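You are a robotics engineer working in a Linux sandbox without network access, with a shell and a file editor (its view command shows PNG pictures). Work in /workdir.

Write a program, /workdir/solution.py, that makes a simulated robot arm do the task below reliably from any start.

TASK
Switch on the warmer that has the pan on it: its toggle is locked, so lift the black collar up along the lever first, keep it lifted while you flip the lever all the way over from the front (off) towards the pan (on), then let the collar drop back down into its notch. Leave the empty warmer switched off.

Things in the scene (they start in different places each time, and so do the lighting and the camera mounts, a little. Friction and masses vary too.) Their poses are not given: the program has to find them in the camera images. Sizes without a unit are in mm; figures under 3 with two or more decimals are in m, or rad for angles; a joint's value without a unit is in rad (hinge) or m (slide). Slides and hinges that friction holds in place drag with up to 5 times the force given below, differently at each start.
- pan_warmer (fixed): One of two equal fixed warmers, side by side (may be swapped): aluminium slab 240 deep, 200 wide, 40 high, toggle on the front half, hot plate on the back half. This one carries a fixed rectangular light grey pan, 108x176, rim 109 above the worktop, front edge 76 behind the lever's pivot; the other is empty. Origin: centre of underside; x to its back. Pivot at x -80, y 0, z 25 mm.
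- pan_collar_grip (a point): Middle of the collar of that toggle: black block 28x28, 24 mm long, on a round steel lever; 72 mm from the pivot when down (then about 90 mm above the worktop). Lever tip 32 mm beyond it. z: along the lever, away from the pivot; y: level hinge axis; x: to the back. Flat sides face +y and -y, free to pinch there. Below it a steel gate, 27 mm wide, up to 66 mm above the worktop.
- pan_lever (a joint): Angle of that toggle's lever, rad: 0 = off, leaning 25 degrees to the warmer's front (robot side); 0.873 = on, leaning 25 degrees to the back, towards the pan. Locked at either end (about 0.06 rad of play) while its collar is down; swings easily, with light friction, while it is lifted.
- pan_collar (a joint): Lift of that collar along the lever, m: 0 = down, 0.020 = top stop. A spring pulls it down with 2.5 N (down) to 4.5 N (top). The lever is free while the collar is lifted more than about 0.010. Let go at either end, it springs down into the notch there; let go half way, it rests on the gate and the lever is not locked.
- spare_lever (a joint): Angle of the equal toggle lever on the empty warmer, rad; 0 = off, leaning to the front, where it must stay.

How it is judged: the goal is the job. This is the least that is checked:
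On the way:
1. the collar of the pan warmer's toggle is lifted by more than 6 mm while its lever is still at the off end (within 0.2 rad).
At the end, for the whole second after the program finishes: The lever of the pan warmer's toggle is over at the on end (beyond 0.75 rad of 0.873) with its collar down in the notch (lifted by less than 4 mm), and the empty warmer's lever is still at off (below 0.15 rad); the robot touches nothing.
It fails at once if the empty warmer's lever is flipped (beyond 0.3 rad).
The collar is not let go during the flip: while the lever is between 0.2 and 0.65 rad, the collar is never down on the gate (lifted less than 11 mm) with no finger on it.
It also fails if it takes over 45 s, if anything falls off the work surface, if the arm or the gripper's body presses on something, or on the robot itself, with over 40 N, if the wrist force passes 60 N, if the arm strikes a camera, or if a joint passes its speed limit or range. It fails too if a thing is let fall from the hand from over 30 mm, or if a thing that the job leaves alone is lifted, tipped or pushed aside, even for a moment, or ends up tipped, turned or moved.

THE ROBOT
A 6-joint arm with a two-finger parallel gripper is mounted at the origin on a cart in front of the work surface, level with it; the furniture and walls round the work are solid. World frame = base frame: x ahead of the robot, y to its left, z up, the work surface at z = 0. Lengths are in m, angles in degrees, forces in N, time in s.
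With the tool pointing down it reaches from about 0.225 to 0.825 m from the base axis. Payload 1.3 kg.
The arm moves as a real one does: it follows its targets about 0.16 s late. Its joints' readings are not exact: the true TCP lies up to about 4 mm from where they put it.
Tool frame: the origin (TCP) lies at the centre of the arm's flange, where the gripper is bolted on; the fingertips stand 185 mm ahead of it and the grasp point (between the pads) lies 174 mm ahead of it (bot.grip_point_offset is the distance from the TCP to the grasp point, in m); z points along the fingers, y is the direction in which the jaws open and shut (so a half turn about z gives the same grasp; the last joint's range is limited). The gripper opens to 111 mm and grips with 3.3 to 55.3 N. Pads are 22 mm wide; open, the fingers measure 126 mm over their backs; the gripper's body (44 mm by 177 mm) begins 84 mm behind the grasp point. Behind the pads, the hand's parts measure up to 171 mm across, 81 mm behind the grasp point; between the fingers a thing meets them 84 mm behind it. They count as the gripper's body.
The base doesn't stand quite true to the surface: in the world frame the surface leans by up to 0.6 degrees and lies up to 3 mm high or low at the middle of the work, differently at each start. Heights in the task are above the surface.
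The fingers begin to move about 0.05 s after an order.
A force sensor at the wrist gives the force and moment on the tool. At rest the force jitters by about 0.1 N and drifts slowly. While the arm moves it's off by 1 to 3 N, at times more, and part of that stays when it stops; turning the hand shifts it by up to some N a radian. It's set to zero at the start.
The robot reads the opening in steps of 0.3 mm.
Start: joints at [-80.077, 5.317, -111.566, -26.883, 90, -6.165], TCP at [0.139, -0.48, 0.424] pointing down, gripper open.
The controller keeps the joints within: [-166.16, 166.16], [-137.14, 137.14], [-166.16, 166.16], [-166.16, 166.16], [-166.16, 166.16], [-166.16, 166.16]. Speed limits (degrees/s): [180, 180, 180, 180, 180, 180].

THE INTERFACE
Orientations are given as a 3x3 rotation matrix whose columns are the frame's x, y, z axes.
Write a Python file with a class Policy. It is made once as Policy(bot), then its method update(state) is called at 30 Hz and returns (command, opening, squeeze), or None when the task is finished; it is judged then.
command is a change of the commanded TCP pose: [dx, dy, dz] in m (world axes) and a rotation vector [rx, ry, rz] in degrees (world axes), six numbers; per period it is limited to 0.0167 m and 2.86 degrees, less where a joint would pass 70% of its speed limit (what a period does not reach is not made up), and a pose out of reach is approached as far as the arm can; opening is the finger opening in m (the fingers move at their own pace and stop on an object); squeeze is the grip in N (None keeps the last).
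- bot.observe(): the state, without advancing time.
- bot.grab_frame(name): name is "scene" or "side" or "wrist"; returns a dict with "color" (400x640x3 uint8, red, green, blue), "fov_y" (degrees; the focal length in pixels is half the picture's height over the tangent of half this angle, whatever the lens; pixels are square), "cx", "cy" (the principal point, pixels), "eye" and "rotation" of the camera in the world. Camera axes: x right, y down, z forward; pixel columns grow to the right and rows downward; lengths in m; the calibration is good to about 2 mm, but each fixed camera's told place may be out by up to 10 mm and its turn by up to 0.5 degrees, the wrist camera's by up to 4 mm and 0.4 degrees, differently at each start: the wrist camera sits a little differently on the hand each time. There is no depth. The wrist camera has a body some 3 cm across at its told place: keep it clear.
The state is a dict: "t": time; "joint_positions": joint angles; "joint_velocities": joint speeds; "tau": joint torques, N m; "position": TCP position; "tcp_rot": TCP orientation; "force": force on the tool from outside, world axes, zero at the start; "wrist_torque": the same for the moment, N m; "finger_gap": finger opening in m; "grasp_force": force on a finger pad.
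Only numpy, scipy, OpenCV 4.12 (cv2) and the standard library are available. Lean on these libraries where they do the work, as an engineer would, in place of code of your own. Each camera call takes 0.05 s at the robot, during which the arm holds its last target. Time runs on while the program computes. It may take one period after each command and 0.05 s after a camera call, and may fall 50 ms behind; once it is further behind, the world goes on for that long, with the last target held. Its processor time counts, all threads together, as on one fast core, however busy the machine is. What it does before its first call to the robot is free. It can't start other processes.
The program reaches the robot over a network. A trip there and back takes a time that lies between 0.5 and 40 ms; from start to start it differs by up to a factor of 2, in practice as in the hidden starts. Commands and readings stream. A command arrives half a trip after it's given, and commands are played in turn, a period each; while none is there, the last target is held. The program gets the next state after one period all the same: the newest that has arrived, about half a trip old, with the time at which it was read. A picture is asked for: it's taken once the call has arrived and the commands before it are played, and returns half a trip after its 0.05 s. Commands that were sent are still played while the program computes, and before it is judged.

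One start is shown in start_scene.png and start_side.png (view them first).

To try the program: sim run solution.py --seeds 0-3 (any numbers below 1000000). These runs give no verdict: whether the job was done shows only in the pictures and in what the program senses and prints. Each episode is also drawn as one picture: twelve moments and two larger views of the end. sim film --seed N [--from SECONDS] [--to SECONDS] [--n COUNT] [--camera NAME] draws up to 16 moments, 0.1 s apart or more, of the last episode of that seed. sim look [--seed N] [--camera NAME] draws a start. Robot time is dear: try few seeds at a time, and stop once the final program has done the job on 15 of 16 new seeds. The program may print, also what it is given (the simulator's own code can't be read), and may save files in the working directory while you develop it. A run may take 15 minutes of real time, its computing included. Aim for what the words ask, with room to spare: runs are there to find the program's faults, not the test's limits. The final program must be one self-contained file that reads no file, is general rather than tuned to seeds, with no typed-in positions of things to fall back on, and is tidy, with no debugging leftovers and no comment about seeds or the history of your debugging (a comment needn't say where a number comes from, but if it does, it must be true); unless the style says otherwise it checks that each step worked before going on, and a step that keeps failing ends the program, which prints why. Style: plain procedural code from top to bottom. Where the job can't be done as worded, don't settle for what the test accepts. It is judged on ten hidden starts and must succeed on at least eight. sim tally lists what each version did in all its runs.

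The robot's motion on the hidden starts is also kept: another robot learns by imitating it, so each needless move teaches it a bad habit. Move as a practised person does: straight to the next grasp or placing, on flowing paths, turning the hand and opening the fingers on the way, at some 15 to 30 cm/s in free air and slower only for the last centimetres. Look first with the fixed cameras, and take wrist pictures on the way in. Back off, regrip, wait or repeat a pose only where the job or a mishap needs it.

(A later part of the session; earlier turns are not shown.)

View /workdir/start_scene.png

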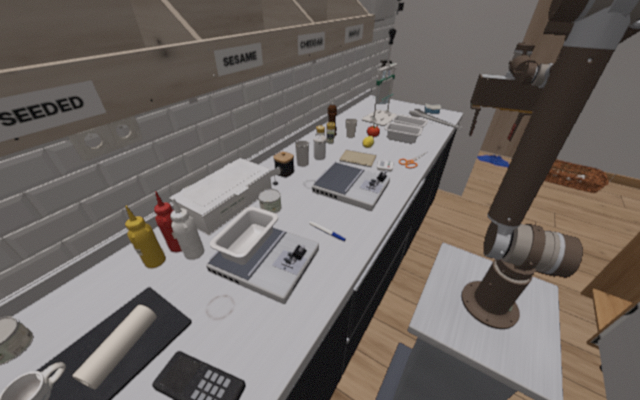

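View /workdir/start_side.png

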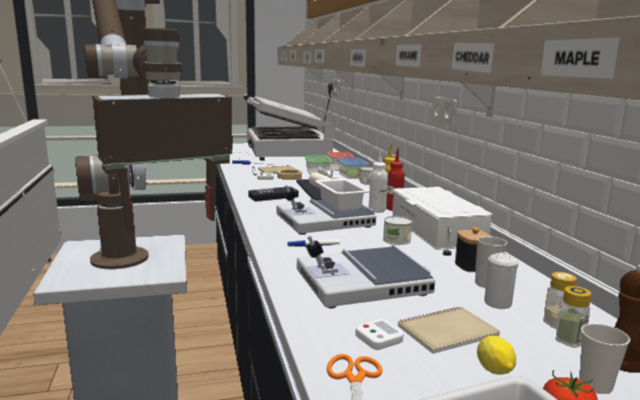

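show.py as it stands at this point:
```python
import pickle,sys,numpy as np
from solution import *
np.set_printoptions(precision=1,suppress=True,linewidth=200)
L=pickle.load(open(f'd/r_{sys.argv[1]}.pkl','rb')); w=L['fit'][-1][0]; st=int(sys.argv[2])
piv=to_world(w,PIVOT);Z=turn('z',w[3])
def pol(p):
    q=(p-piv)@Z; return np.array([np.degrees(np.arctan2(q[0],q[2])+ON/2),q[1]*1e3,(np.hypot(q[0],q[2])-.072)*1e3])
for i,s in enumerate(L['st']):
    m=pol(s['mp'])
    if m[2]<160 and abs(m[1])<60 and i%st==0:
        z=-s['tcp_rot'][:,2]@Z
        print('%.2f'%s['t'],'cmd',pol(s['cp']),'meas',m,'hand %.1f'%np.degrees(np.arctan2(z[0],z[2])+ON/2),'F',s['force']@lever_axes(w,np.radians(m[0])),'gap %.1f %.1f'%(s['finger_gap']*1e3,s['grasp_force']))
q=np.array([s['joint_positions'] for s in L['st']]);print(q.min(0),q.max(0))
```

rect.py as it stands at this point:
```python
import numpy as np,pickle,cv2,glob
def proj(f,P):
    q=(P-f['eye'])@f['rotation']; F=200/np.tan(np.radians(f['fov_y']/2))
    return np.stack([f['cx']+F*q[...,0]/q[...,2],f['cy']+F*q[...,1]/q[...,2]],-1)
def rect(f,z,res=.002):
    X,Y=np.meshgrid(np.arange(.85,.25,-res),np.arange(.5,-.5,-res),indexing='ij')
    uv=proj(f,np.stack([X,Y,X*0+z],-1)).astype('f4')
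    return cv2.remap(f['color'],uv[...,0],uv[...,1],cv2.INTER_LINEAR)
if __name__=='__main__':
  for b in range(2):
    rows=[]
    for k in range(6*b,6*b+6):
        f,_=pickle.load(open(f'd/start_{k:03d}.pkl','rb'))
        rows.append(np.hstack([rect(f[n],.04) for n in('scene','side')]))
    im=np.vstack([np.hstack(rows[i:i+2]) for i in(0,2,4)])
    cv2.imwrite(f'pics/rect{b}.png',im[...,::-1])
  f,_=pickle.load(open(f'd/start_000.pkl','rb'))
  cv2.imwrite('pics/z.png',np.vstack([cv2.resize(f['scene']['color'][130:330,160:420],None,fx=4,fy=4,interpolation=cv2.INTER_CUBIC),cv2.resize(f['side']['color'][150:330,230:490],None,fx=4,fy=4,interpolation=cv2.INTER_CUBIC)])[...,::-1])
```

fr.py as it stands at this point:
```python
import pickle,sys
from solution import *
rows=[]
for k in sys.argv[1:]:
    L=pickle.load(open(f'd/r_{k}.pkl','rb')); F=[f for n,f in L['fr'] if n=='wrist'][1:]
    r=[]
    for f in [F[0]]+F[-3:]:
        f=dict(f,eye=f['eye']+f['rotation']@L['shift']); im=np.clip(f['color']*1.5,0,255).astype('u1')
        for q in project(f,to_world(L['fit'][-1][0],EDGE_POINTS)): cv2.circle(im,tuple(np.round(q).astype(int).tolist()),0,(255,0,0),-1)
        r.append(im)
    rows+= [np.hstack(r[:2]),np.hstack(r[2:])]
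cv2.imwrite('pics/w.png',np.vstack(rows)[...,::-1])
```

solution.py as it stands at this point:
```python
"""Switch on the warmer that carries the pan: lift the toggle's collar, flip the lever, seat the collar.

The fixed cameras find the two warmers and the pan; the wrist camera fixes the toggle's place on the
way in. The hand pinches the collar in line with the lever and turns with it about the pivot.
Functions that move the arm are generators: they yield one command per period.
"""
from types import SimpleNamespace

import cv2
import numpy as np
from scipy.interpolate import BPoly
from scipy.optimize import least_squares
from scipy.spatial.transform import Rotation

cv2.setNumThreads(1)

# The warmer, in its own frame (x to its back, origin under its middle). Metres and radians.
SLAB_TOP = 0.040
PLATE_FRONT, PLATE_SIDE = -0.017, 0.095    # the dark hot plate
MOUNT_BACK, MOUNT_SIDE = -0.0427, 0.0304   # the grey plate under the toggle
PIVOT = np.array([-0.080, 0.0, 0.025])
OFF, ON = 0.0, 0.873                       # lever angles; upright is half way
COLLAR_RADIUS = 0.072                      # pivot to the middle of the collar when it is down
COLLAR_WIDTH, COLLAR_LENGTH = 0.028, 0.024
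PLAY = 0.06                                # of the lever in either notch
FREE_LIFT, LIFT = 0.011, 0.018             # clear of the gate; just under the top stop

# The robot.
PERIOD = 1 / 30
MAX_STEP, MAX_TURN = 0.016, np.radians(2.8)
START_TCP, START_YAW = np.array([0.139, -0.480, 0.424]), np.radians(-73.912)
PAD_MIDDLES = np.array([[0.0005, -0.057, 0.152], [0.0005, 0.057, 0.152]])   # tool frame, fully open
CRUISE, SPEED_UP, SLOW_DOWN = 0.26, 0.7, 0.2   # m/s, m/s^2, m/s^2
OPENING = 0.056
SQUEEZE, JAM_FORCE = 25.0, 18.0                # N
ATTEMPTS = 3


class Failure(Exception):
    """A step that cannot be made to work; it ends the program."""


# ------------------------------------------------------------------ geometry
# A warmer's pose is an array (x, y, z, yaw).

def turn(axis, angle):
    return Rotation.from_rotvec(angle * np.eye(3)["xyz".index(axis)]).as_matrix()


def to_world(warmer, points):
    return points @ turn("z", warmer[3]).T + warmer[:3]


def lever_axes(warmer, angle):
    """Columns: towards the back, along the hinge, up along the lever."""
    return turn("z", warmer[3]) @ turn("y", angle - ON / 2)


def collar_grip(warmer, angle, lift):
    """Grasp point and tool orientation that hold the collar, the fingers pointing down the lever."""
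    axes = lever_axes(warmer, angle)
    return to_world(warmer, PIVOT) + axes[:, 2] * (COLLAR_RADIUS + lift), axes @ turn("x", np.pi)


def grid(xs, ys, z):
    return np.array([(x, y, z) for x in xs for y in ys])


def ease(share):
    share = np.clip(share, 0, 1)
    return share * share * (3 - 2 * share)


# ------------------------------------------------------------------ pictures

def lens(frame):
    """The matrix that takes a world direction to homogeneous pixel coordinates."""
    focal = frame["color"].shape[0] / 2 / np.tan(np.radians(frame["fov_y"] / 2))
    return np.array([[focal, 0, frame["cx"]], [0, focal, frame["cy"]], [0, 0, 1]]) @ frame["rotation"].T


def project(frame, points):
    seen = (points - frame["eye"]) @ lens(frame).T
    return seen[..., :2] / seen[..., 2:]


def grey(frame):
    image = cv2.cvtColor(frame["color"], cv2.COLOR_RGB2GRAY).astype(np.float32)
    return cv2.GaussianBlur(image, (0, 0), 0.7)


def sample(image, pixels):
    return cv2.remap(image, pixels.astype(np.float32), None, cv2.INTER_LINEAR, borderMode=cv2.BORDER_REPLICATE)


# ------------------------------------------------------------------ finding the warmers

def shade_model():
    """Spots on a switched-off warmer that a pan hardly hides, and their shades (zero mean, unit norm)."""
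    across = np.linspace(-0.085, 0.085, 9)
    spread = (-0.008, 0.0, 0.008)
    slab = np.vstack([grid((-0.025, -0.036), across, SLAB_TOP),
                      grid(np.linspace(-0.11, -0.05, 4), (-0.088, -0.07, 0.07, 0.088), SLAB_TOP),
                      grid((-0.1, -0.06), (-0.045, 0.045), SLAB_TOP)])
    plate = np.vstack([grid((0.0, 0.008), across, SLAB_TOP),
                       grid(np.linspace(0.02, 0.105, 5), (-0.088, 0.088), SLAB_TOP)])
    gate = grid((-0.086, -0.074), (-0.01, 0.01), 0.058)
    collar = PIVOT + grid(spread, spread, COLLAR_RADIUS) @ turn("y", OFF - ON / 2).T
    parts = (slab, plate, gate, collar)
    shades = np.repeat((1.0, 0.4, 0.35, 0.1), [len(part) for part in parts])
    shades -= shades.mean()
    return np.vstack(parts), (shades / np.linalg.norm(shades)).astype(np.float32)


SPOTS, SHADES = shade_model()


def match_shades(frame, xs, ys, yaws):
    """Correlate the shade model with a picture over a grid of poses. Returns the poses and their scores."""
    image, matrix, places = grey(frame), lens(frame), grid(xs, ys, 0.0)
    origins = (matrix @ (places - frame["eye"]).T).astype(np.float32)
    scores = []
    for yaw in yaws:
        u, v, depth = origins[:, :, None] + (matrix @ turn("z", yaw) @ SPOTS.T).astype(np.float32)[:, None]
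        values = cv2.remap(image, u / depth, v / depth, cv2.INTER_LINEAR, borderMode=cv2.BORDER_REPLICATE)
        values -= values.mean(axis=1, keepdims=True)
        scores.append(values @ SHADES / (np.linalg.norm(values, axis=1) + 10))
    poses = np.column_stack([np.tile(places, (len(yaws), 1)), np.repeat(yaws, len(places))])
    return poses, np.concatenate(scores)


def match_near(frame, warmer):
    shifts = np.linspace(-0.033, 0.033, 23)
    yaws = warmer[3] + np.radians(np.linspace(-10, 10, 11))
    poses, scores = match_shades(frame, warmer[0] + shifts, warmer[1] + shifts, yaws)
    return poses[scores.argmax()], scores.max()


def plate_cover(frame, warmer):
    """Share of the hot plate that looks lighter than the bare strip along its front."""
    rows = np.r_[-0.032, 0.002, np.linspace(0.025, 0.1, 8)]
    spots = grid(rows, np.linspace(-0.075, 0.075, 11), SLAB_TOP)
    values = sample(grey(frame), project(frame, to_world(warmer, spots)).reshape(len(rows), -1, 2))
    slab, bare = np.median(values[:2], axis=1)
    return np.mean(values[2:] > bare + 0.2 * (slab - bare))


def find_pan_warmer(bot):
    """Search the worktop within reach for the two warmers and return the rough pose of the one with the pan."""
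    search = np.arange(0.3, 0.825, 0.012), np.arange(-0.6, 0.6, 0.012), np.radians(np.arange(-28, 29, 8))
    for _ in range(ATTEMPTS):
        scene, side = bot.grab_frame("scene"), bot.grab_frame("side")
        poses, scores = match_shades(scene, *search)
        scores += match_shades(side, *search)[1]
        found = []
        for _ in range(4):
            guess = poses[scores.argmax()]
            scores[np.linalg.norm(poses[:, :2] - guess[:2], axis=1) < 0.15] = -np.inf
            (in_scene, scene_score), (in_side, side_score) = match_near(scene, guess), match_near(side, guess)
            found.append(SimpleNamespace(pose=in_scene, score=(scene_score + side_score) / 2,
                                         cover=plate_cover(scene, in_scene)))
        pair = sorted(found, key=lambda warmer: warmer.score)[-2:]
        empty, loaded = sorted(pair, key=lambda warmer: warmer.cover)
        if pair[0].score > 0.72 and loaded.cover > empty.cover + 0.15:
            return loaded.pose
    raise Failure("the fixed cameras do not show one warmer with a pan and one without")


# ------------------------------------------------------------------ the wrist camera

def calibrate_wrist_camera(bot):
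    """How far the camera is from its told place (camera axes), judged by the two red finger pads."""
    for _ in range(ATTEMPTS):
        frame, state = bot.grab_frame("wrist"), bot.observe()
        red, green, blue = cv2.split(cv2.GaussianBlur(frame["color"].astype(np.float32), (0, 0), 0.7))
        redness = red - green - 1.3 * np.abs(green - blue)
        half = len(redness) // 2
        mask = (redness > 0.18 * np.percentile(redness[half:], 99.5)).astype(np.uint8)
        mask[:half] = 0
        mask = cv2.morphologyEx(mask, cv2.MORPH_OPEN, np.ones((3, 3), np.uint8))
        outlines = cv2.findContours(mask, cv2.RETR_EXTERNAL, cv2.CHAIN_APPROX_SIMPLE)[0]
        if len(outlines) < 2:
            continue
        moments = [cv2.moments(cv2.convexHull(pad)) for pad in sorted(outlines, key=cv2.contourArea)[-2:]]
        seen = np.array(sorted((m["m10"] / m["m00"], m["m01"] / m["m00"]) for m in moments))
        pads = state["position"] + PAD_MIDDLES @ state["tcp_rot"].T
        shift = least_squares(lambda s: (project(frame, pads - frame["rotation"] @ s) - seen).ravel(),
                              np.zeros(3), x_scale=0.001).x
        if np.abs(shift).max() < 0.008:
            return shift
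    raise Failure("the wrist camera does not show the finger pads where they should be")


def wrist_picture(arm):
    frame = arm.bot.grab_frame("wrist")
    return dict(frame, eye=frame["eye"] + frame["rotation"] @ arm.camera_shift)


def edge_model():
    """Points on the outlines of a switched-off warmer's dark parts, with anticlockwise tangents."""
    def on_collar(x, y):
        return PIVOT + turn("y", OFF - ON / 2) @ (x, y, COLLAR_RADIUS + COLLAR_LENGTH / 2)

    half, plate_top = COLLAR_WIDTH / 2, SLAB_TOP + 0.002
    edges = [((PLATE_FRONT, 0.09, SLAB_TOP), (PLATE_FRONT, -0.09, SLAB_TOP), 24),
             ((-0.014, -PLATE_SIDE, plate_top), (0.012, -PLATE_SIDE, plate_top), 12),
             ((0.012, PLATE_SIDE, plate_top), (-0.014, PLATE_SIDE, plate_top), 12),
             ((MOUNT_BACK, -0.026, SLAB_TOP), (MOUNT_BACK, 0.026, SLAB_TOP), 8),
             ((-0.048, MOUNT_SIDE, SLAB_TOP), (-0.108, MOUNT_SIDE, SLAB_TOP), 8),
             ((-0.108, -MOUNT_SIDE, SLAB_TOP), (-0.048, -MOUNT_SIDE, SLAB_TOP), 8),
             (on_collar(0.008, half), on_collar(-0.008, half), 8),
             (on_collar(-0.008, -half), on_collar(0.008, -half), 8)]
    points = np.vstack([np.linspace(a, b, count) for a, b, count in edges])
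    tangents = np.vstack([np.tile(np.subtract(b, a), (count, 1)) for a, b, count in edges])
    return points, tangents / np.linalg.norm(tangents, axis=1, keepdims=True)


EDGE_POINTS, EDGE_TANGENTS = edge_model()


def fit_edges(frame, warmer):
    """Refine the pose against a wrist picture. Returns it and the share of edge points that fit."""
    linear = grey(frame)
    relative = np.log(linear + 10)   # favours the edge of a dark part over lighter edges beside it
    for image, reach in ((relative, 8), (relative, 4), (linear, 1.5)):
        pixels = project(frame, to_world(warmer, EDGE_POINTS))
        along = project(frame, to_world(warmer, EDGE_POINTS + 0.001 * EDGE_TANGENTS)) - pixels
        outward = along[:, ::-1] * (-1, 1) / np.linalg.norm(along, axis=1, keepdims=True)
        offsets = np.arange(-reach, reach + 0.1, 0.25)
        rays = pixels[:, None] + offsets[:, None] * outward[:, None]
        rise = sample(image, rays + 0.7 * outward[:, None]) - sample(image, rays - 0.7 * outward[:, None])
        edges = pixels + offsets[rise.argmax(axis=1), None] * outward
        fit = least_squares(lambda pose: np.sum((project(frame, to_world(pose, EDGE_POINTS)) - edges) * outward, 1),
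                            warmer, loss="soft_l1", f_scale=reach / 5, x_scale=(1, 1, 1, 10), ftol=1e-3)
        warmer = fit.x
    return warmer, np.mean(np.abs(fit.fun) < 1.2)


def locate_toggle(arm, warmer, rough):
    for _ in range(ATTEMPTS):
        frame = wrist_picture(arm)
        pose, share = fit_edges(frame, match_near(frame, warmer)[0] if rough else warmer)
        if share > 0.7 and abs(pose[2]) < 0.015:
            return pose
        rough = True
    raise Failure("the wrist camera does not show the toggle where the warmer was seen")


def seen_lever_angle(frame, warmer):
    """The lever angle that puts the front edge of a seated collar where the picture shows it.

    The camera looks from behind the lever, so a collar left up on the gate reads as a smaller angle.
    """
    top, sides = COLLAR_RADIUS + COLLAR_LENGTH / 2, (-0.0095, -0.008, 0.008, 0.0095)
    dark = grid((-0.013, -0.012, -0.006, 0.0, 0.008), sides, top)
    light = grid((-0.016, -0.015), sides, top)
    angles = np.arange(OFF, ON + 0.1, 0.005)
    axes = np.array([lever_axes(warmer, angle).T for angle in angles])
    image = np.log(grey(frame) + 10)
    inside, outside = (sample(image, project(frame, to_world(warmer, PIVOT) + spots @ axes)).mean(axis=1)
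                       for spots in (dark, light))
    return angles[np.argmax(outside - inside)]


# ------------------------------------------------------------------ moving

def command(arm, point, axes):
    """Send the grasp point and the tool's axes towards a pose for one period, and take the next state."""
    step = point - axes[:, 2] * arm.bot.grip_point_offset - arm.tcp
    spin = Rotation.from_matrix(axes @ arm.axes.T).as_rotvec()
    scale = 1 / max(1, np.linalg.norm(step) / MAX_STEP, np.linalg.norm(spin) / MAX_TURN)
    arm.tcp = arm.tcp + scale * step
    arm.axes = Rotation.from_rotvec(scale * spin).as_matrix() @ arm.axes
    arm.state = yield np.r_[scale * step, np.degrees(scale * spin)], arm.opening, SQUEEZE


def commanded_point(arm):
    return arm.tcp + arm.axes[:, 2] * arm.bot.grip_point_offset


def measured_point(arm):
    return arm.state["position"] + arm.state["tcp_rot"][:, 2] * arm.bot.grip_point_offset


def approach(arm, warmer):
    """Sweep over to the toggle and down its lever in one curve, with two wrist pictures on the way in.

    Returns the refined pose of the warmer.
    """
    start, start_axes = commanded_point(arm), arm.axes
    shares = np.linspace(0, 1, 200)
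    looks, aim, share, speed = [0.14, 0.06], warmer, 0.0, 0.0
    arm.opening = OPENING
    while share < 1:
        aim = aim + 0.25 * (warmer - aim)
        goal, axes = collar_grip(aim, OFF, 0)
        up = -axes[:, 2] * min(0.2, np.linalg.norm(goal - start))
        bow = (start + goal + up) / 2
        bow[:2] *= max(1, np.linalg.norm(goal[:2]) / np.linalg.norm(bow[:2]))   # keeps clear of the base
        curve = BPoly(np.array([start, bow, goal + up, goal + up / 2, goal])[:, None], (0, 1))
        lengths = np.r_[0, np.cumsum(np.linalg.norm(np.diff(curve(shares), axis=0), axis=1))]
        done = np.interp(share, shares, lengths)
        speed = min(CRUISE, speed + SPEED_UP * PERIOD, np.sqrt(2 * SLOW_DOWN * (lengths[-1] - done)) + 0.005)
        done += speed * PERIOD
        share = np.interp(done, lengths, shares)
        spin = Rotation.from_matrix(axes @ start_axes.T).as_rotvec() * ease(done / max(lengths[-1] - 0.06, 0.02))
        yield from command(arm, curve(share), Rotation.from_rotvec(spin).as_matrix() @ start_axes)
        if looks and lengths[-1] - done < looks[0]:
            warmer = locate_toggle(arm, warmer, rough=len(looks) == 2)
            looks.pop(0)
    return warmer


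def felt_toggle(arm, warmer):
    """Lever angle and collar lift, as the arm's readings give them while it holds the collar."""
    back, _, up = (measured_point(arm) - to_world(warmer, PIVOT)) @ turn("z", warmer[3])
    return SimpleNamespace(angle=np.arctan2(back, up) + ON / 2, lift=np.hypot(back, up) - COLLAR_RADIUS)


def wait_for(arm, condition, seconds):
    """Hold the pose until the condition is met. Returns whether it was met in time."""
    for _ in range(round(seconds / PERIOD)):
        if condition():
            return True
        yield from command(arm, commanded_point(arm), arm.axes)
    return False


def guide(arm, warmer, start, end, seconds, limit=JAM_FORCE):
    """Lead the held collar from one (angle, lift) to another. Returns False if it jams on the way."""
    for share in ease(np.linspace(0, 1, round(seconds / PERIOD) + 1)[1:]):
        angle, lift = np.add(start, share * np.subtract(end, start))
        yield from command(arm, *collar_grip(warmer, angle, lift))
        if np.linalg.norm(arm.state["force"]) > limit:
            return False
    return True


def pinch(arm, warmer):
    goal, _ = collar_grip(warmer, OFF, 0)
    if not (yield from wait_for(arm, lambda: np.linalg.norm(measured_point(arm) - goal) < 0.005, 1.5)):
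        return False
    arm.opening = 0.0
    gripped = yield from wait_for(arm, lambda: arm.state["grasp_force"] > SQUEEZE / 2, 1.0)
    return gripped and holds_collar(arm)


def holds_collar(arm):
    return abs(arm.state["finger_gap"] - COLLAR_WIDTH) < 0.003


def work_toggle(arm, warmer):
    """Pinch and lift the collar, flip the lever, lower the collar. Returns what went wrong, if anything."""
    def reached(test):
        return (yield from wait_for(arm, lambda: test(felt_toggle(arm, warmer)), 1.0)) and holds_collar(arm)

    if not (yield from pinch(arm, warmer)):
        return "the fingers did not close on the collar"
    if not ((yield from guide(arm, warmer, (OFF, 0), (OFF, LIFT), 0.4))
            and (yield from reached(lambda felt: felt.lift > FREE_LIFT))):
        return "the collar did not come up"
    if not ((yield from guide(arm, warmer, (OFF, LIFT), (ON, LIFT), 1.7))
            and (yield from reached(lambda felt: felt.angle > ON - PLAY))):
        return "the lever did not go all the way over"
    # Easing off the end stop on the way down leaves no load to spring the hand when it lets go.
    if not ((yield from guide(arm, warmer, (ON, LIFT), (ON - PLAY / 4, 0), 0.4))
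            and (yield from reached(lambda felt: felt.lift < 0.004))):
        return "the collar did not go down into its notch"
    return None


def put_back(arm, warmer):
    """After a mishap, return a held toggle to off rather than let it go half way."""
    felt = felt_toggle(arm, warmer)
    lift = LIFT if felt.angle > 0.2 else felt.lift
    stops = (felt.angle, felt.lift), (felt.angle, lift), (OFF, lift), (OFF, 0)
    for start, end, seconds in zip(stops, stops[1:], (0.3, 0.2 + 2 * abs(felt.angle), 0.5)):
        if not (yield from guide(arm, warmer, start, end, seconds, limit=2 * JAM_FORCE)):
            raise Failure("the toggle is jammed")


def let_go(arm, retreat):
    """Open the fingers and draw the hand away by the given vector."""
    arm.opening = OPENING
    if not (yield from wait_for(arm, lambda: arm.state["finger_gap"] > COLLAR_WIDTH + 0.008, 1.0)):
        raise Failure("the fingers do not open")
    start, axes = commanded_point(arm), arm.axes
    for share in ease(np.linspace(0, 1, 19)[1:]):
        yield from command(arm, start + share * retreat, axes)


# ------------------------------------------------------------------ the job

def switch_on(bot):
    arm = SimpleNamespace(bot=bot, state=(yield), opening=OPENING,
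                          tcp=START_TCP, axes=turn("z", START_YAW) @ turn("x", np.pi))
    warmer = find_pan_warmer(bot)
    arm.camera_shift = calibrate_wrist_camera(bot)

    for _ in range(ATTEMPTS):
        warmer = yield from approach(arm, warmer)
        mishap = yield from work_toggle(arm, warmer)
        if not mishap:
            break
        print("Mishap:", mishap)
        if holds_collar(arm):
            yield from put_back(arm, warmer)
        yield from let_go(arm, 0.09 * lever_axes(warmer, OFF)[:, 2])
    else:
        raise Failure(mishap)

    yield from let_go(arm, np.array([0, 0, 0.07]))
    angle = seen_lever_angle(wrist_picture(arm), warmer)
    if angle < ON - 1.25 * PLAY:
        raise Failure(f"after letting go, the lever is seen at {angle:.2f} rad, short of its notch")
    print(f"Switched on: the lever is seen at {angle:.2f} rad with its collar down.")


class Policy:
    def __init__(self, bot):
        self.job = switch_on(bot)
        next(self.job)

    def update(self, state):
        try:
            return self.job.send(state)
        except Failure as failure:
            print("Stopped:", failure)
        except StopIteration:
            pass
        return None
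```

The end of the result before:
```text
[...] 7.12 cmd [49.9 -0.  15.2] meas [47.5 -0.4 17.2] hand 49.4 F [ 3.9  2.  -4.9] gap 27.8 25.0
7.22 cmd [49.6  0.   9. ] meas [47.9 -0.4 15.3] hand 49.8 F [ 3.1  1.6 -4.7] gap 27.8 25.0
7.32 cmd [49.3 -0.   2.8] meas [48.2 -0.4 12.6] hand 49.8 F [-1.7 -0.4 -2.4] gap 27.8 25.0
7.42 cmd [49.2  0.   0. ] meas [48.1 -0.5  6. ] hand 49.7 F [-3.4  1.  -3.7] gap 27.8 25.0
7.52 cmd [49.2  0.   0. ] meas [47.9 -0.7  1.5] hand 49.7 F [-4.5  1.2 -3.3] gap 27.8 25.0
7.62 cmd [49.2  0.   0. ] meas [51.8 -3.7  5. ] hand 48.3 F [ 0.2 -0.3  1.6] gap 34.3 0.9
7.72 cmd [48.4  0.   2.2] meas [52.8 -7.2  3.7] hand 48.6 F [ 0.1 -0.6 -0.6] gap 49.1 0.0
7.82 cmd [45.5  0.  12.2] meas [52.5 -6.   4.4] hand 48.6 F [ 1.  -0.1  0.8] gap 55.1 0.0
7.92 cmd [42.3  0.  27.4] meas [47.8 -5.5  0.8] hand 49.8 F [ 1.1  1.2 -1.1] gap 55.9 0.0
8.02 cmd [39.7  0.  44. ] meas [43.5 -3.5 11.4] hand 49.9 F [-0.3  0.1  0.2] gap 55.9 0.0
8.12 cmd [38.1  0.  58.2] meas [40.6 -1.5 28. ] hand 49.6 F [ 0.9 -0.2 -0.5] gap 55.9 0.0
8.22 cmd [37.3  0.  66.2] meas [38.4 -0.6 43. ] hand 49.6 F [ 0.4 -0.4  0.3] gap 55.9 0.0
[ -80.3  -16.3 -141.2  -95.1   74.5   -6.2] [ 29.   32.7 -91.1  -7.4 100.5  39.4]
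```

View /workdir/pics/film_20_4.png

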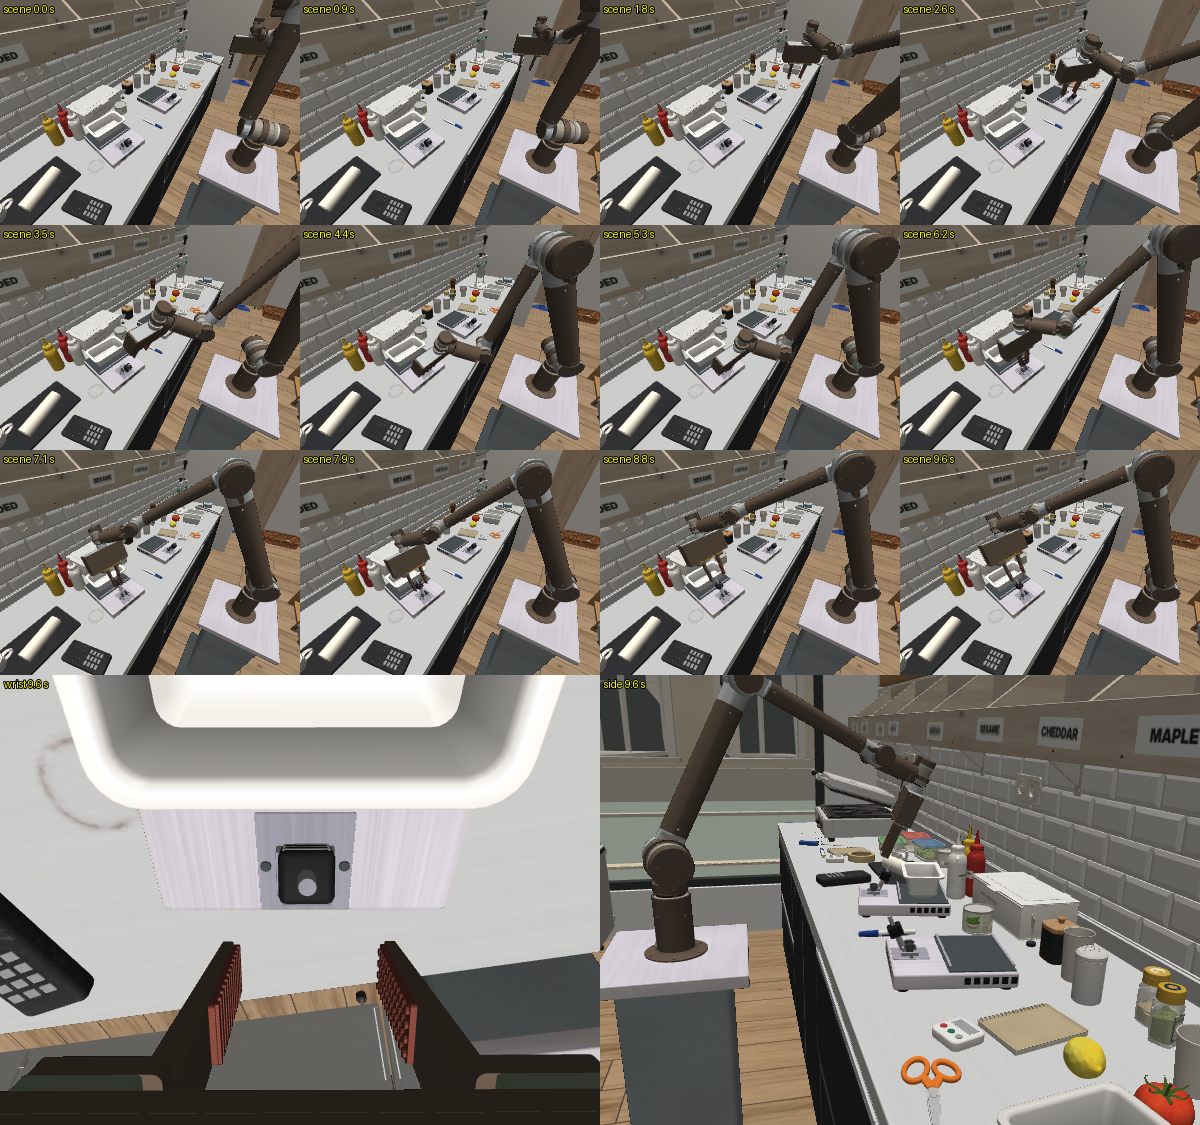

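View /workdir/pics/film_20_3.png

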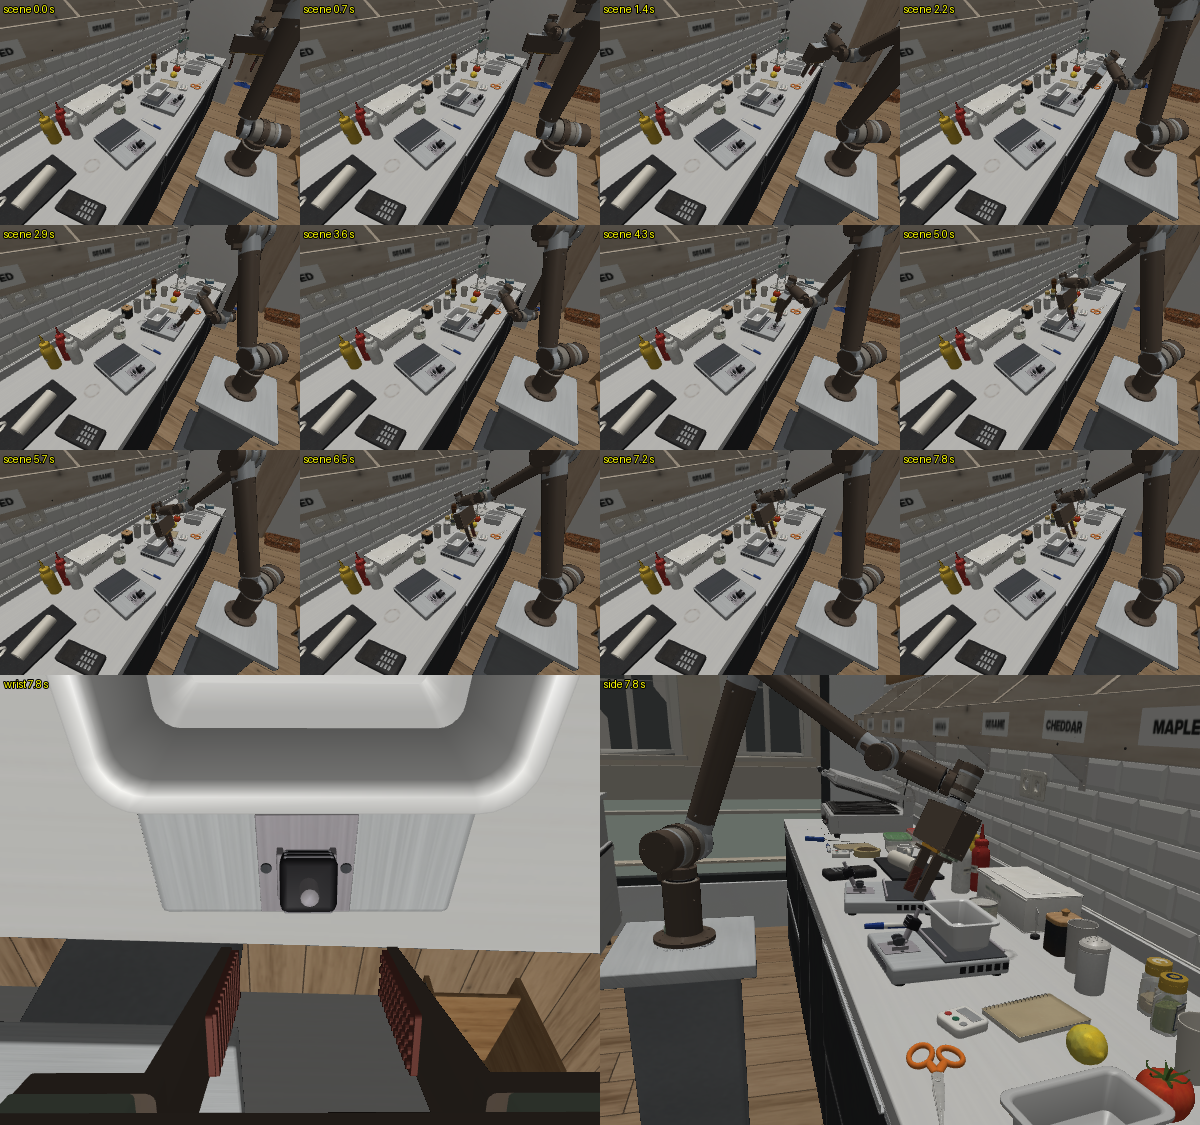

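```bash
cd /workdir; python3 - <<'E'
s=open('solution.py').read()
s=s.replace("    # Easing off the end stop on the way down leaves no load to spring the hand when it lets go.\n","").replace("(ON - PLAY / 4, 0)","(ON, 0)").replace("OPENING = 0.056","OPENING = 0.060")
open('solution.py','w').write(s)
E
python3 - <<'E'
import pickle
from solution import *
F,_=pickle.load(open('d/start_000.pkl','rb'))
im=np.hstack([cv2.resize(F['scene']['color'][170:270,120:220],None,fx=7,fy=7,interpolation=2),cv2.resize(F['side']['color'][130:230,340:440],None,fx=7,fy=7,interpolation=2)])
for x,y,z in [(x,y,z) for x in (.70,.73,.76) for y in (.30,) for z in (0,.1,.2)]:
    for n,o,dx in (('scene',(120,170),0),('side',(340,130),700)):
        q=(project(F[n],np.array([x,y,z]))-o+.5)*7+(dx,0); cv2.circle(im,tuple(q.astype(int).tolist()),4,(0,255,0),-1)
cv2.imwrite('pics/w.png',im[...,::-1])
E
cat solution.py tail.py > fault.py; cat >> fault.py <<'E'
_wt,_loc=work_toggle,locate_toggle
N=[0]
def locate_toggle(arm,w,rough):
    r=_loc(arm,w,rough)
    if N[0]==0 and not rough: r=r+np.r_[lever_axes(r,0)[:,2]*0.028,0]
    return r
def work_toggle(arm,w):
    global LIFT,FREE_LIFT
    N[0]+=1
    LIFT,FREE_LIFT=(0.004,0.002) if N[0]==2 else (0.018,0.011)
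    r=yield from _wt(arm,w)
    LIFT,FREE_LIFT=0.018,0.011
    return r
E
sim run fault.py --seeds 7
```

View /workdir/pics/w.png

```text
seed 7: ran (13.67 s)
  peaks (forces smoothed over 0.04 s; joint_speed as a share of its limit): {'wrist_N': 28.57, 'joint_speed': 0.55}
  printed:
    coarse [ 434.22 -166.11   25.  ] -10.0
    shift [1.16 0.56 1.18]
    fit [ 442.17 -169.15   24.14] -7.37 0.88 moved [-0.49  3.59 -0.86  4.63]
    fit [ 442.96 -168.95   24.59] -7.69 0.98 moved [ 0.73 -0.25  0.45 -0.33]
    Mishap: the fingers did not close on the collar
    fit [ 442.98 -168.99   24.52] -7.7 0.98 moved [-3.26  4.36 -0.48  1.99]
    fit [ 442.91 -169.05   24.71] -7.71 0.98 moved [-0.07 -0.06  0.19 -0.  ]
    Mishap: the lever did not go all the way over
    fit [ 442.89 -168.87   24.75] -7.67 0.99 moved [-3.01  0.23 -0.25  0.04]
    fit [ 442.96 -168.93   24.79] -7.71 1.0 moved [ 0.06 -0.12  0.04 -0.05]
    Mishap: the fingers did not close on the collar
    Stopped: the fingers did not close on the collar
    log 14157201
seed 7 drawn, picture: /workdir/pics/film_21_7.png
1 run
```

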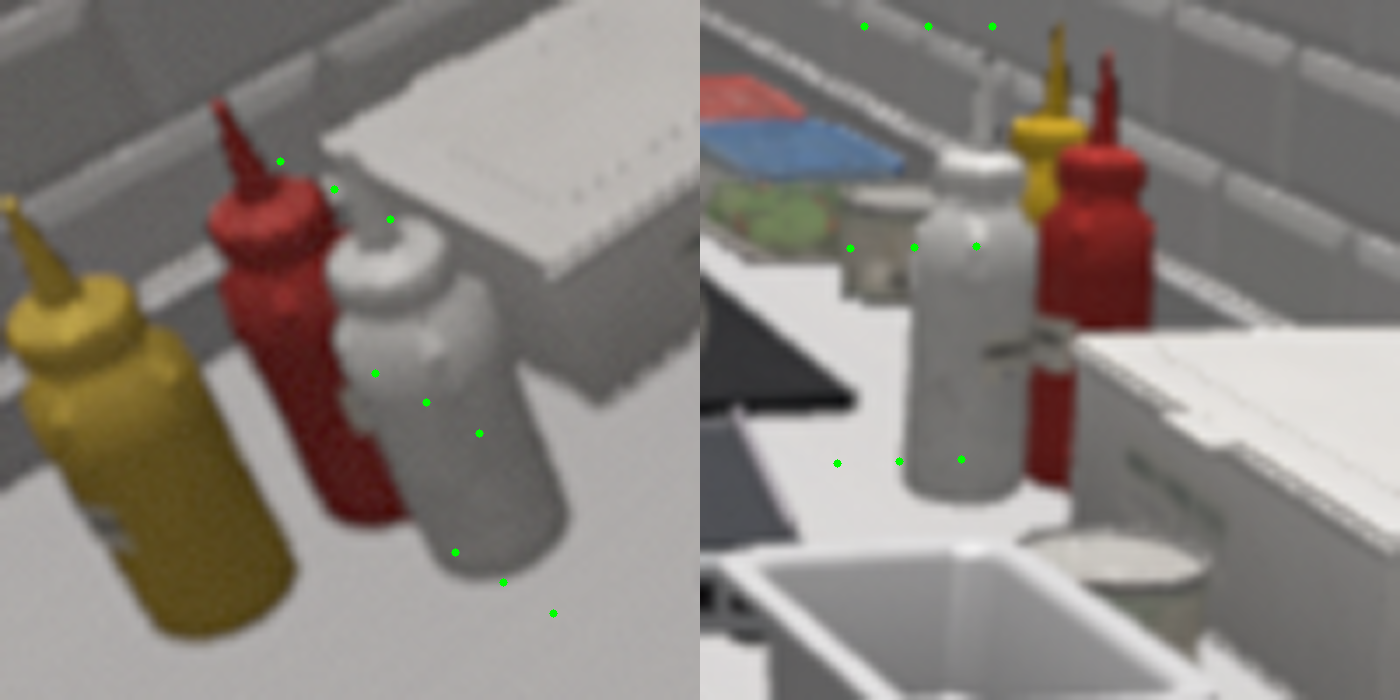

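```bash
cd /workdir; python3 show.py 14157201 2 | awk '$1>5.5'
```

```text
5.57 cmd [-0.1 -0.1 -0.1] meas [ 0.3 -2.5  5.2] hand -0.1 F [-0.5  0.4 -0.4] gap 60.1 0.0
5.63 cmd [-0.1 -0.1 -0.1] meas [ 0.1 -2.2  2.5] hand -0.1 F [-0.5  0.  -0.4] gap 60.1 0.0
5.70 cmd [-0.1 -0.1 -0.1] meas [ 0.  -1.8  1.2] hand -0.1 F [-0.2 -0.1 -0.4] gap 57.4 0.0
5.77 cmd [-0.1 -0.1 -0.1] meas [-0.1 -1.5  0.5] hand -0.1 F [-0.4 -0.1  0.5] gap 48.8 0.0
5.83 cmd [-0.1 -0.1 -0.1] meas [-0.1 -1.2  0.2] hand -0.1 F [-0.5 -0.   0.4] gap 38.8 0.0
5.90 cmd [-0.1 -0.1 -0.1] meas [-0.  -0.2 -0. ] hand -0.1 F [-1.5  0.6  1.6] gap 28.4 0.8
5.97 cmd [-0.1 -0.1  0. ] meas [ 0.   0.1 -0.1] hand -0.1 F [-1.5  0.6  2.3] gap 27.8 25.0
6.03 cmd [-0.1 -0.1  0.6] meas [ 0.   0.1 -0.1] hand -0.1 F [-1.3  0.6  1.9] gap 27.8 25.0
6.10 cmd [-0.1 -0.1  1.4] meas [ 0.   0.1 -0.1] hand -0.1 F [-1.5  0.6  2.2] gap 27.8 25.0
6.17 cmd [-0.1 -0.1  2.4] meas [ 0.   0.1 -0.1] hand -0.1 F [-1.4  0.8  1.9] gap 27.8 25.0
6.23 cmd [-0.1 -0.1  3.3] meas [ 0.   0.1 -0.1] hand -0.1 F [-1.4  0.8  2.8] gap 27.8 25.0
6.30 cmd [-0.1 -0.1  3.9] meas [-0.   0.1  0. ] hand -0.0 F [ 0.3  0.  -1.4] gap 27.8 25.0
6.37 cmd [-0.1 -0.1  3.9] meas [0.  0.1 0.6] hand 0.0 F [ 0.2  0.3 -2.5] gap 27.8 25.0
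6.43 cmd [-0.1 -0.1  3.9] meas [0.1 0.1 1.2] hand 0.1 F [-0.2  0.4 -2.8] gap 27.8 25.0
6.50 cmd [-0.1 -0.1  3.9] meas [0.  0.1 1.9] hand 0.0 F [-0.2  0.  -2.5] gap 27.8 25.0
6.57 cmd [ 0.  -0.1  3.9] meas [0.  0.1 2.5] hand 0.0 F [-0.1 -0.1 -2.8] gap 27.8 25.0
6.63 cmd [ 0.4 -0.1  3.9] meas [0.  0.2 2.8] hand 0.0 F [ 0.6 -0.2 -2.6] gap 27.8 25.0
6.70 cmd [ 1.3 -0.1  3.9] meas [0.  0.1 3.3] hand 0.1 F [ 1.2 -0.7 -3.1] gap 27.8 25.0
6.77 cmd [ 2.5 -0.1  3.9] meas [0.1 0.1 3.9] hand 0.5 F [ 2.  -1.  -3.1] gap 27.8 25.0
6.83 cmd [ 4.1 -0.1  3.9] meas [ 0.8 -0.   4. ] hand 1.2 F [ 2.1 -0.7 -3.5] gap 27.8 25.0
6.90 cmd [ 5.9 -0.1  3.9] meas [ 1.8 -0.1  3.9] hand 2.2 F [ 2.2  0.  -3.3] gap 27.8 25.0
6.97 cmd [ 8.  -0.1  3.9] meas [ 2.2 -0.1  3.4] hand 3.8 F [ 0.1  0.2 -1.3] gap 27.8 25.0
7.03 cmd [10.4 -0.1  3.9] meas [ 2.3 -0.1  2.4] hand 5.9 F [-2.5  1.1 -1.3] gap 27.8 25.0
7.10 cmd [12.9 -0.1  3.9] meas [ 2.5 -0.   1.3] hand 8.2 F [-3.9  1.4 -0.8] gap 27.8 25.0
7.17 cmd [15.6 -0.1  3.9] meas [ 2.7 -0.   0.1] hand 10.8 F [-5.8  1.4 -0.8] gap 27.8 25.0
7.23 cmd [18.4 -0.1  3.9] meas [ 3.  -0.1 -0.4] hand 13.6 F [-11.2   3.3  11.7] gap 27.8 25.0
7.30 cmd [17.3 -0.1  1.7] meas [ 3.5 -0.1 -1.1] hand 16.5 F [-14.2   4.7  18.4] gap 27.8 25.0
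7.37 cmd [11.7 -0.1 -1. ] meas [ 3.9 -0.1 -1.6] hand 18.6 F [-17.8   5.3  19.8] gap 27.8 24.9
7.43 cmd [ 5.9 -0.1 -1.4] meas [ 4.  -0.1 -1.6] hand 18.3 F [-20.7   5.4  20.6] gap 27.8 25.0
7.50 cmd [ 3.2 -0.1 -0.7] meas [ 4.2 -0.  -1.8] hand 15.8 F [-18.1   5.   18.6] gap 27.8 25.0
7.57 cmd [ 3.2 -0.1 -0.7] meas [ 4.6 -0.  -2.1] hand 12.8 F [-11.8   4.   13.6] gap 27.8 25.0
7.63 cmd [ 2.8 -0.1 -0.7] meas [ 4.6  0.  -2. ] hand 11.0 F [-8.1  3.1  6.1] gap 27.8 25.0
7.70 cmd [ 1.9 -0.1 -0.7] meas [ 4.7  0.1 -2. ] hand 10.0 F [-6.4  2.4  2.6] gap 27.8 25.0
7.77 cmd [ 0.8 -0.1 -0.7] meas [ 4.7  0.1 -1.9] hand 9.1 F [-5.2  1.8  0.9] gap 27.8 25.0
7.83 cmd [ 0.1 -0.1 -0.7] meas [ 4.8  0.1 -1.9] hand 8.0 F [-4.2  1.9  0.3] gap 27.8 25.0
7.90 cmd [-0.1 -0.1 -0.7] meas [ 4.8  0.1 -1.9] hand 7.0 F [-3.4  1.6  0.9] gap 27.8 25.0
7.97 cmd [-0.1 -0.1 -0.7] meas [ 4.6  0.1 -1.9] hand 6.3 F [-3.1  1.4  2.1] gap 27.8 25.0
8.03 cmd [-0.1 -0.1 -0.6] meas [ 4.6  0.1 -1.9] hand 5.8 F [-3.8  1.4  2.5] gap 27.8 25.0
8.10 cmd [-0.1 -0.1 -0.4] meas [ 4.6  0.  -1.9] hand 5.6 F [-5.1  2.3  4.9] gap 27.8 25.0
8.17 cmd [-0.1 -0.1 -0.3] meas [ 4.6  0.  -2. ] hand 5.5 F [-5.5  2.4  5.7] gap 27.8 25.0
8.23 cmd [-0.1 -0.1 -0.2] meas [ 4.6 -0.  -2. ] hand 5.5 F [-4.9  2.2  5.3] gap 27.8 25.0
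8.30 cmd [-0.1 -0.1 -0.1] meas [ 4.6 -0.  -1.9] hand 5.5 F [-4.9  2.2  4.9] gap 27.8 25.0
8.37 cmd [-0.1 -0.1 -0.1] meas [ 4.6 -0.  -1.9] hand 5.4 F [-4.7  2.2  4.7] gap 27.8 25.0
8.43 cmd [-0.1 -0.1 -0.1] meas [ 4.7  0.  -1.9] hand 5.4 F [-4.2  2.   1. ] gap 28.1 1.8
8.50 cmd [-0.1 -0.1 -0.1] meas [ 5.6 -2.1 -0.8] hand 5.2 F [-1.  -0.6  1.2] gap 34.3 0.0
8.57 cmd [-0.1 -0.1  0.7] meas [ 5.4 -1.7 -1.5] hand 5.3 F [-0.2  0.3  0.2] gap 43.8 0.0
8.63 cmd [-0.  -0.1  6.6] meas [ 5.4 -1.4 -1.7] hand 5.3 F [ 0.2  0.1 -0.3] gap 54.2 0.0
8.70 cmd [-0.  -0.1 16.9] meas [ 5.1 -1.2 -1.8] hand 5.4 F [ 0.6 -0.  -1.6] gap 58.6 0.0
8.77 cmd [-0.  -0.1 30.2] meas [ 4.3 -1.6  2. ] hand 5.6 F [-0.2 -0.9 -0.6] gap 59.5 0.0
8.83 cmd [-0.  -0.1 44.9] meas [ 4.1 -1.8 10.6] hand 5.6 F [-0.   0.3 -0.6] gap 59.8 0.0
8.90 cmd [-0.  -0.1 59.7] meas [ 3.8 -2.  22.2] hand 5.6 F [-0.2 -0.1 -0.3] gap 60.1 0.0
8.97 cmd [-0.  -0.1 73. ] meas [ 3.6 -2.2 35.8] hand 5.5 F [-0.   0.8 -0.2] gap 60.1 0.0
9.03 cmd [-0.  -0.1 83.3] meas [ 3.4 -2.3 49.9] hand 5.5 F [-0.4  0.3  0.1] gap 60.1 0.0
9.10 cmd [-0.  -0.1 89.1] meas [ 3.2 -2.4 63. ] hand 5.4 F [-0.2 -0.  -1.2] gap 60.1 0.0
9.17 cmd [ 0.2 -0.3 89.6] meas [ 2.8 -2.1 73.4] hand 5.3 F [ 0.5  0.1 -1. ] gap 60.1 0.0
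9.30 cmd [ 1.4 -1.4 88.1] meas [ 2.1 -1.2 82.4] hand 5.5 F [-0.6  0.   0.3] gap 60.1 0.0
9.37 cmd [ 3.7 -3.2 85.3] meas [ 1.9 -0.8 82.9] hand 5.7 F [-0.9  0.2  0.2] gap 60.1 0.0
9.43 cmd [ 4.5 -3.7 77.4] meas [ 2.8 -2.1 83.3] hand 5.6 F [-2.7  0.  -0. ] gap 60.1 0.0
9.50 cmd [ 2.8 -2.1 66.4] meas [ 5.2 -4.4 82.4] hand 5.2 F [ 0.7 -0.9  1.4] gap 60.1 0.0
9.57 cmd [ 1.6 -1.2 55.8] meas [ 5.8 -4.9 76.1] hand 5.2 F [-0.9  1.   0.5] gap 60.1 0.0
9.69 cmd [ 1.  -0.6 45.8] meas [ 6.1 -5.6 61.5] hand 5.1 F [-0.9  0.4 -0.8] gap 60.1 0.0
9.76 cmd [ 0.5 -0.3 36.8] meas [ 6.3 -5.3 55.5] hand 4.9 F [0.  0.1 0. ] gap 60.1 0.0
9.82 cmd [ 0.3 -0.1 28.6] meas [ 6.  -5.  47.2] hand 4.9 F [-0.7 -0.4  0.3] gap 60.1 0.0
9.89 cmd [ 0.1 -0.1 21.4] meas [ 6.  -4.7 38.8] hand 5.0 F [ 0.2  0.2 -0.3] gap 60.1 0.0
9.96 cmd [ 0.  -0.  15.1] meas [ 5.9 -4.4 30.6] hand 5.0 F [ 0.2 -0.6  0.5] gap 60.1 0.0
10.03 cmd [ 0.  -0.   9.9] meas [ 5.5 -3.9 22.9] hand 5.1 F [-0.7  1.  -0.1] gap 60.1 0.0
10.09 cmd [ 0.  -0.   5.6] meas [ 4.9 -3.3 16. ] hand 5.2 F [-0.4  0.  -0.5] gap 60.1 0.0
10.16 cmd [-0.   0.   2.4] meas [ 4.3 -2.8 10.1] hand 5.4 F [-0.7 -0.3 -0.1] gap 60.1 0.0
10.22 cmd [-0.   0.   0.3] meas [ 4.4 -2.7  5.6] hand 5.4 F [-0.7  0.9 -0.3] gap 60.1 0.0
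10.29 cmd [-0.  0. -0.] meas [ 4.8 -2.5  2. ] hand 5.4 F [-0.6  0.6  0.2] gap 60.1 0.0
10.36 cmd [-0.  0. -0.] meas [ 4.9 -2.2 -0.5] hand 5.4 F [-0.8 -0.1 -0.3] gap 60.1 0.0
10.43 cmd [-0.  0. -0.] meas [ 5.1 -1.8 -1.8] hand 5.3 F [-0.3  0.1  0.1] gap 60.1 0.0
10.49 cmd [-0.  0. -0.] meas [ 5.2 -1.5 -2.4] hand 5.3 F [-0.4  0.1  0.1] gap 60.1 0.0
10.56 cmd [-0.  0. -0.] meas [ 5.3 -1.2 -2.7] hand 5.3 F [-0.4  0.2  0.5] gap 60.1 0.0
10.62 cmd [-0.  0. -0.] meas [ 5.3 -1.  -2.9] hand 5.3 F [-0.4  0.1  0.4] gap 60.1 0.0
10.69 cmd [-0.  0. -0.] meas [ 5.3 -0.9 -3. ] hand 5.3 F [-0.5  0.2  0.3] gap 60.1 0.0
10.76 cmd [-0.  0. -0.] meas [ 5.3 -0.8 -3.1] hand 5.4 F [-0.4 -0.   0.2] gap 60.1 0.0
10.82 cmd [-0.  0. -0.] meas [ 5.3 -0.7 -3.1] hand 5.4 F [-0.3  0.1  0.2] gap 60.1 0.0
10.89 cmd [-0.  0. -0.] meas [ 5.3 -0.7 -3.2] hand 5.4 F [-0.5  0.1  0.2] gap 60.1 0.0
10.96 cmd [-0.  0. -0.] meas [ 5.3 -0.7 -3.2] hand 5.4 F [-0.4  0.1  0.2] gap 60.1 0.0
11.03 cmd [-0.  0. -0.] meas [ 5.3 -0.6 -3.2] hand 5.4 F [-0.3  0.1  0.1] gap 60.1 0.0
11.09 cmd [-0.  0. -0.] meas [ 5.3 -0.6 -3.2] hand 5.4 F [-0.3  0.   0.1] gap 60.1 0.0
11.16 cmd [-0.  0. -0.] meas [ 5.3 -0.6 -3.2] hand 5.4 F [-0.3  0.1  0.2] gap 60.1 0.0
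11.22 cmd [-0.  0. -0.] meas [ 5.3 -0.6 -3.2] hand 5.4 F [-0.3  0.1  0.2] gap 60.1 0.0
11.29 cmd [-0.  0. -0.] meas [ 5.3 -0.6 -3.2] hand 5.4 F [-0.3  0.   0. ] gap 60.1 0.0
11.36 cmd [-0.  0. -0.] meas [ 5.3 -0.6 -3.2] hand 5.4 F [-0.4  0.2  0.3] gap 60.1 0.0
11.43 cmd [-0.  0. -0.] meas [ 5.3 -0.6 -3.2] hand 5.4 F [-0.4  0.2  0.2] gap 60.1 0.0
11.49 cmd [-0.  0. -0.] meas [ 5.3 -0.6 -3.2] hand 5.4 F [-0.3  0.2  0.2] gap 60.1 0.0
11.56 cmd [-0.  0. -0.] meas [ 5.3 -0.6 -3.2] hand 5.4 F [-0.3  0.1  0.3] gap 60.1 0.0
11.62 cmd [-0.  0. -0.] meas [ 5.3 -0.6 -3.2] hand 5.4 F [-0.2  0.1  0.2] gap 60.1 0.0
11.69 cmd [-0.  0. -0.] meas [ 5.3 -0.6 -3.2] hand 5.4 F [-0.4  0.1  0.2] gap 60.1 0.0
11.76 cmd [-0.  0. -0.] meas [ 5.3 -0.6 -3.2] hand 5.4 F [-0.3  0.1  0.2] gap 60.1 0.0
11.82 cmd [-0.   0.   3.1] meas [ 5.3 -0.6 -3.2] hand 5.4 F [-0.3  0.1  0.1] gap 60.1 0.0
11.89 cmd [-0.   0.  11.4] meas [ 5.3 -0.6 -3.2] hand 5.4 F [-0.4  0.2  0.1] gap 60.1 0.0
11.96 cmd [-0.   0.  23.3] meas [ 4.8 -0.3 -1.5] hand 5.6 F [-0.8  0.9 -1.3] gap 60.1 0.0
12.03 cmd [-0.   0.  37.5] meas [ 5.8 -0.4  5.8] hand 5.4 F [-0.4  0.5 -0.3] gap 60.1 0.0
12.09 cmd [-0.   0.  52.5] meas [ 5.3 -0.3 15.9] hand 5.4 F [-0.6  0.6 -0.4] gap 60.1 0.0
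12.16 cmd [-0.   0.  66.7] meas [ 5.1 -0.3 28.9] hand 5.4 F [-0.2  0.9 -0.2] gap 60.1 0.0
12.22 cmd [-0.   0.  78.6] meas [ 4.7 -0.4 43. ] hand 5.3 F [0.4 0.5 0.5] gap 60.1 0.0
12.29 cmd [-0.   0.  86.9] meas [ 4.4 -0.5 56.8] hand 5.2 F [-0.4  0.1 -0.4] gap 60.1 0.0
12.36 cmd [-0.  0. 90.] meas [ 4.1 -0.4 68.9] hand 5.2 F [-0.  -0.2  0.1] gap 60.1 0.0
[ -79.9  -15.1 -151.7 -113.2   89.6  -27.9] [ -29.5   30.9 -112.   -26.3  102.3   -4.2]
```

```bash
cd /workdir; python3 - <<'E'
s=open('solution.py').read()
s=s.replace('''def command(arm, point, axes):
    """Send the grasp point and the tool's axes towards a pose for one period, and take the next state."""
''','''def command(arm, point, axes, pace=1.0):
    """Send the grasp point and the tool's axes towards a pose for one period, and take the next state.

    arm.tcp and arm.axes add up what was sent, so steps are kept below those the controller would cut short.
    """
''').replace("scale = 1 / max(1, np.linalg.norm(step) / MAX_STEP, np.linalg.norm(spin) / MAX_TURN)","scale = pace / max(pace, np.linalg.norm(step) / MAX_STEP, np.linalg.norm(spin) / MAX_TURN)")
s=s.replace("yield from command(arm, *collar_grip(warmer, angle, lift))","yield from command(arm, *collar_grip(warmer, angle, lift), pace=0.6)")
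s=s.replace('''        bow[:2] *= max(1, np.linalg.norm(goal[:2]) / np.linalg.norm(bow[:2]))   # keeps clear of the base
''','''        clearance = min(np.linalg.norm(start[:2]), np.linalg.norm(goal[:2]))
        bow[:2] *= max(1, clearance / np.linalg.norm(bow[:2]))   # swing round the base, not past it
''')
s=s.replace('''        yield from let_go(arm, 0.09 * lever_axes(warmer, OFF)[:, 2])
''','''        yield from let_go(arm, 0.09 * lever_axes(warmer, OFF)[:, 2])
        # At rest and free, the readings show the true command, whatever the controller cut short.
        yield from wait_for(arm, lambda: np.abs(arm.state["joint_velocities"]).max() < 0.5, 1.0)
        arm.tcp, arm.axes = arm.state["position"], arm.state["tcp_rot"]
''')
s=s.replace("zip(stops, stops[1:], (0.3, 0.2 + 2 * abs(felt.angle), 0.5))","zip(stops, stops[1:], (0.4, 0.2 + 2 * abs(felt.angle), 0.5))")
# keep the helpers in reading order
a=s.index("def holds_collar");b=s.index("def work_toggle");h=s[a:b];s=s[:a]+s[b:]
s=s.replace("def pinch(arm",h+"def pinch(arm")
s=s.replace("def felt_toggle(","# ------------------------------------------------------------------ working the toggle\n\ndef felt_toggle(")
a=s.index("def wait_for");b=s.index("def guide");h=s[a:b];s=s[:a]+s[b:]
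s=s.replace("def approach(arm",h+"def approach(arm")
open('solution.py','w').write(s)
E
sed -n '/^_wt,_loc/,$p' fault.py > ft.py; cat solution.py tail.py ft.py > fault.py; sim run fault.py --seeds 7
```

```text
seed 7: stopped at 6.47 s: the program stopped with an error, or used up its computing time (6.47 s)
  peaks (forces smoothed over 0.04 s; joint_speed as a share of its limit): {'wrist_N': 2.01, 'joint_speed': 0.39}
  printed:
    Traceback (most recent call last):
      File "/workdir/fault.py", line 464, in update
        r=_P.update(s,st)
      File "/workdir/fault.py", line 434, in update
        return self.job.send(state)
               ~~~~~~~~~~~~~^^^^^^^
      File "/workdir/fault.py", line 407, in switch_on
        mishap = yield from work_toggle(arm, warmer)
                 ^^^^^^^^^^^^^^^^^^^^^^^^^^^^^^^^^^^
      File "/workdir/fault.py", line 478, in work_toggle
        r=yield from _wt(arm,w)
          ^^^^^^^^^^^^^^^^^^^^^
      File "/workdir/fault.py", line 365, in work_toggle
        if not ((yield from guide(arm, warmer, (OFF, 0), (OFF, LIFT), 0.4))
                 ^^^^^^^^^^^^^^^^^^^^^^^^^^^^^^^^^^^^^^^^^^^^^^^^^^^^^^^^^
      File "/workdir/fault.py", line 339, in guide
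        yield from command(arm, *collar_grip(warmer, angle, lift), pace=0.6)
                   ~~~~~~~^^^^^^^^^^^^^^^^^^^^^^^^^^^^^^^^^^^^^^^^^^^^^^^^^^
    TypeError: command() got an unexpected keyword argument 'pace'
    coarse [ 434.22 -166.11   25.  ] -10.0
    shift [1.16 0.56 1.18]
    fit [ 442.17 -169.15   24.14] -7.37 0.88 moved [-0.49  3.59 -0.86  4.63]
    fit [ 442.96 -168.95   24.59] -7.69 0.98 moved [ 0.73 -0.25  0.45 -0.33]
    Mishap: the fingers did not close on the collar
    fit [ 442.78 -169.01   24.56] -7.76 0.99 moved [-3.46  4.27 -0.44  1.94]
    fit [ 442.91 -169.     24.68] -7.74 1.0 moved [0.13 0.03 0.12 0.01]
seed 7 drawn, picture: /workdir/pics/film_22_7.png
1 run
```

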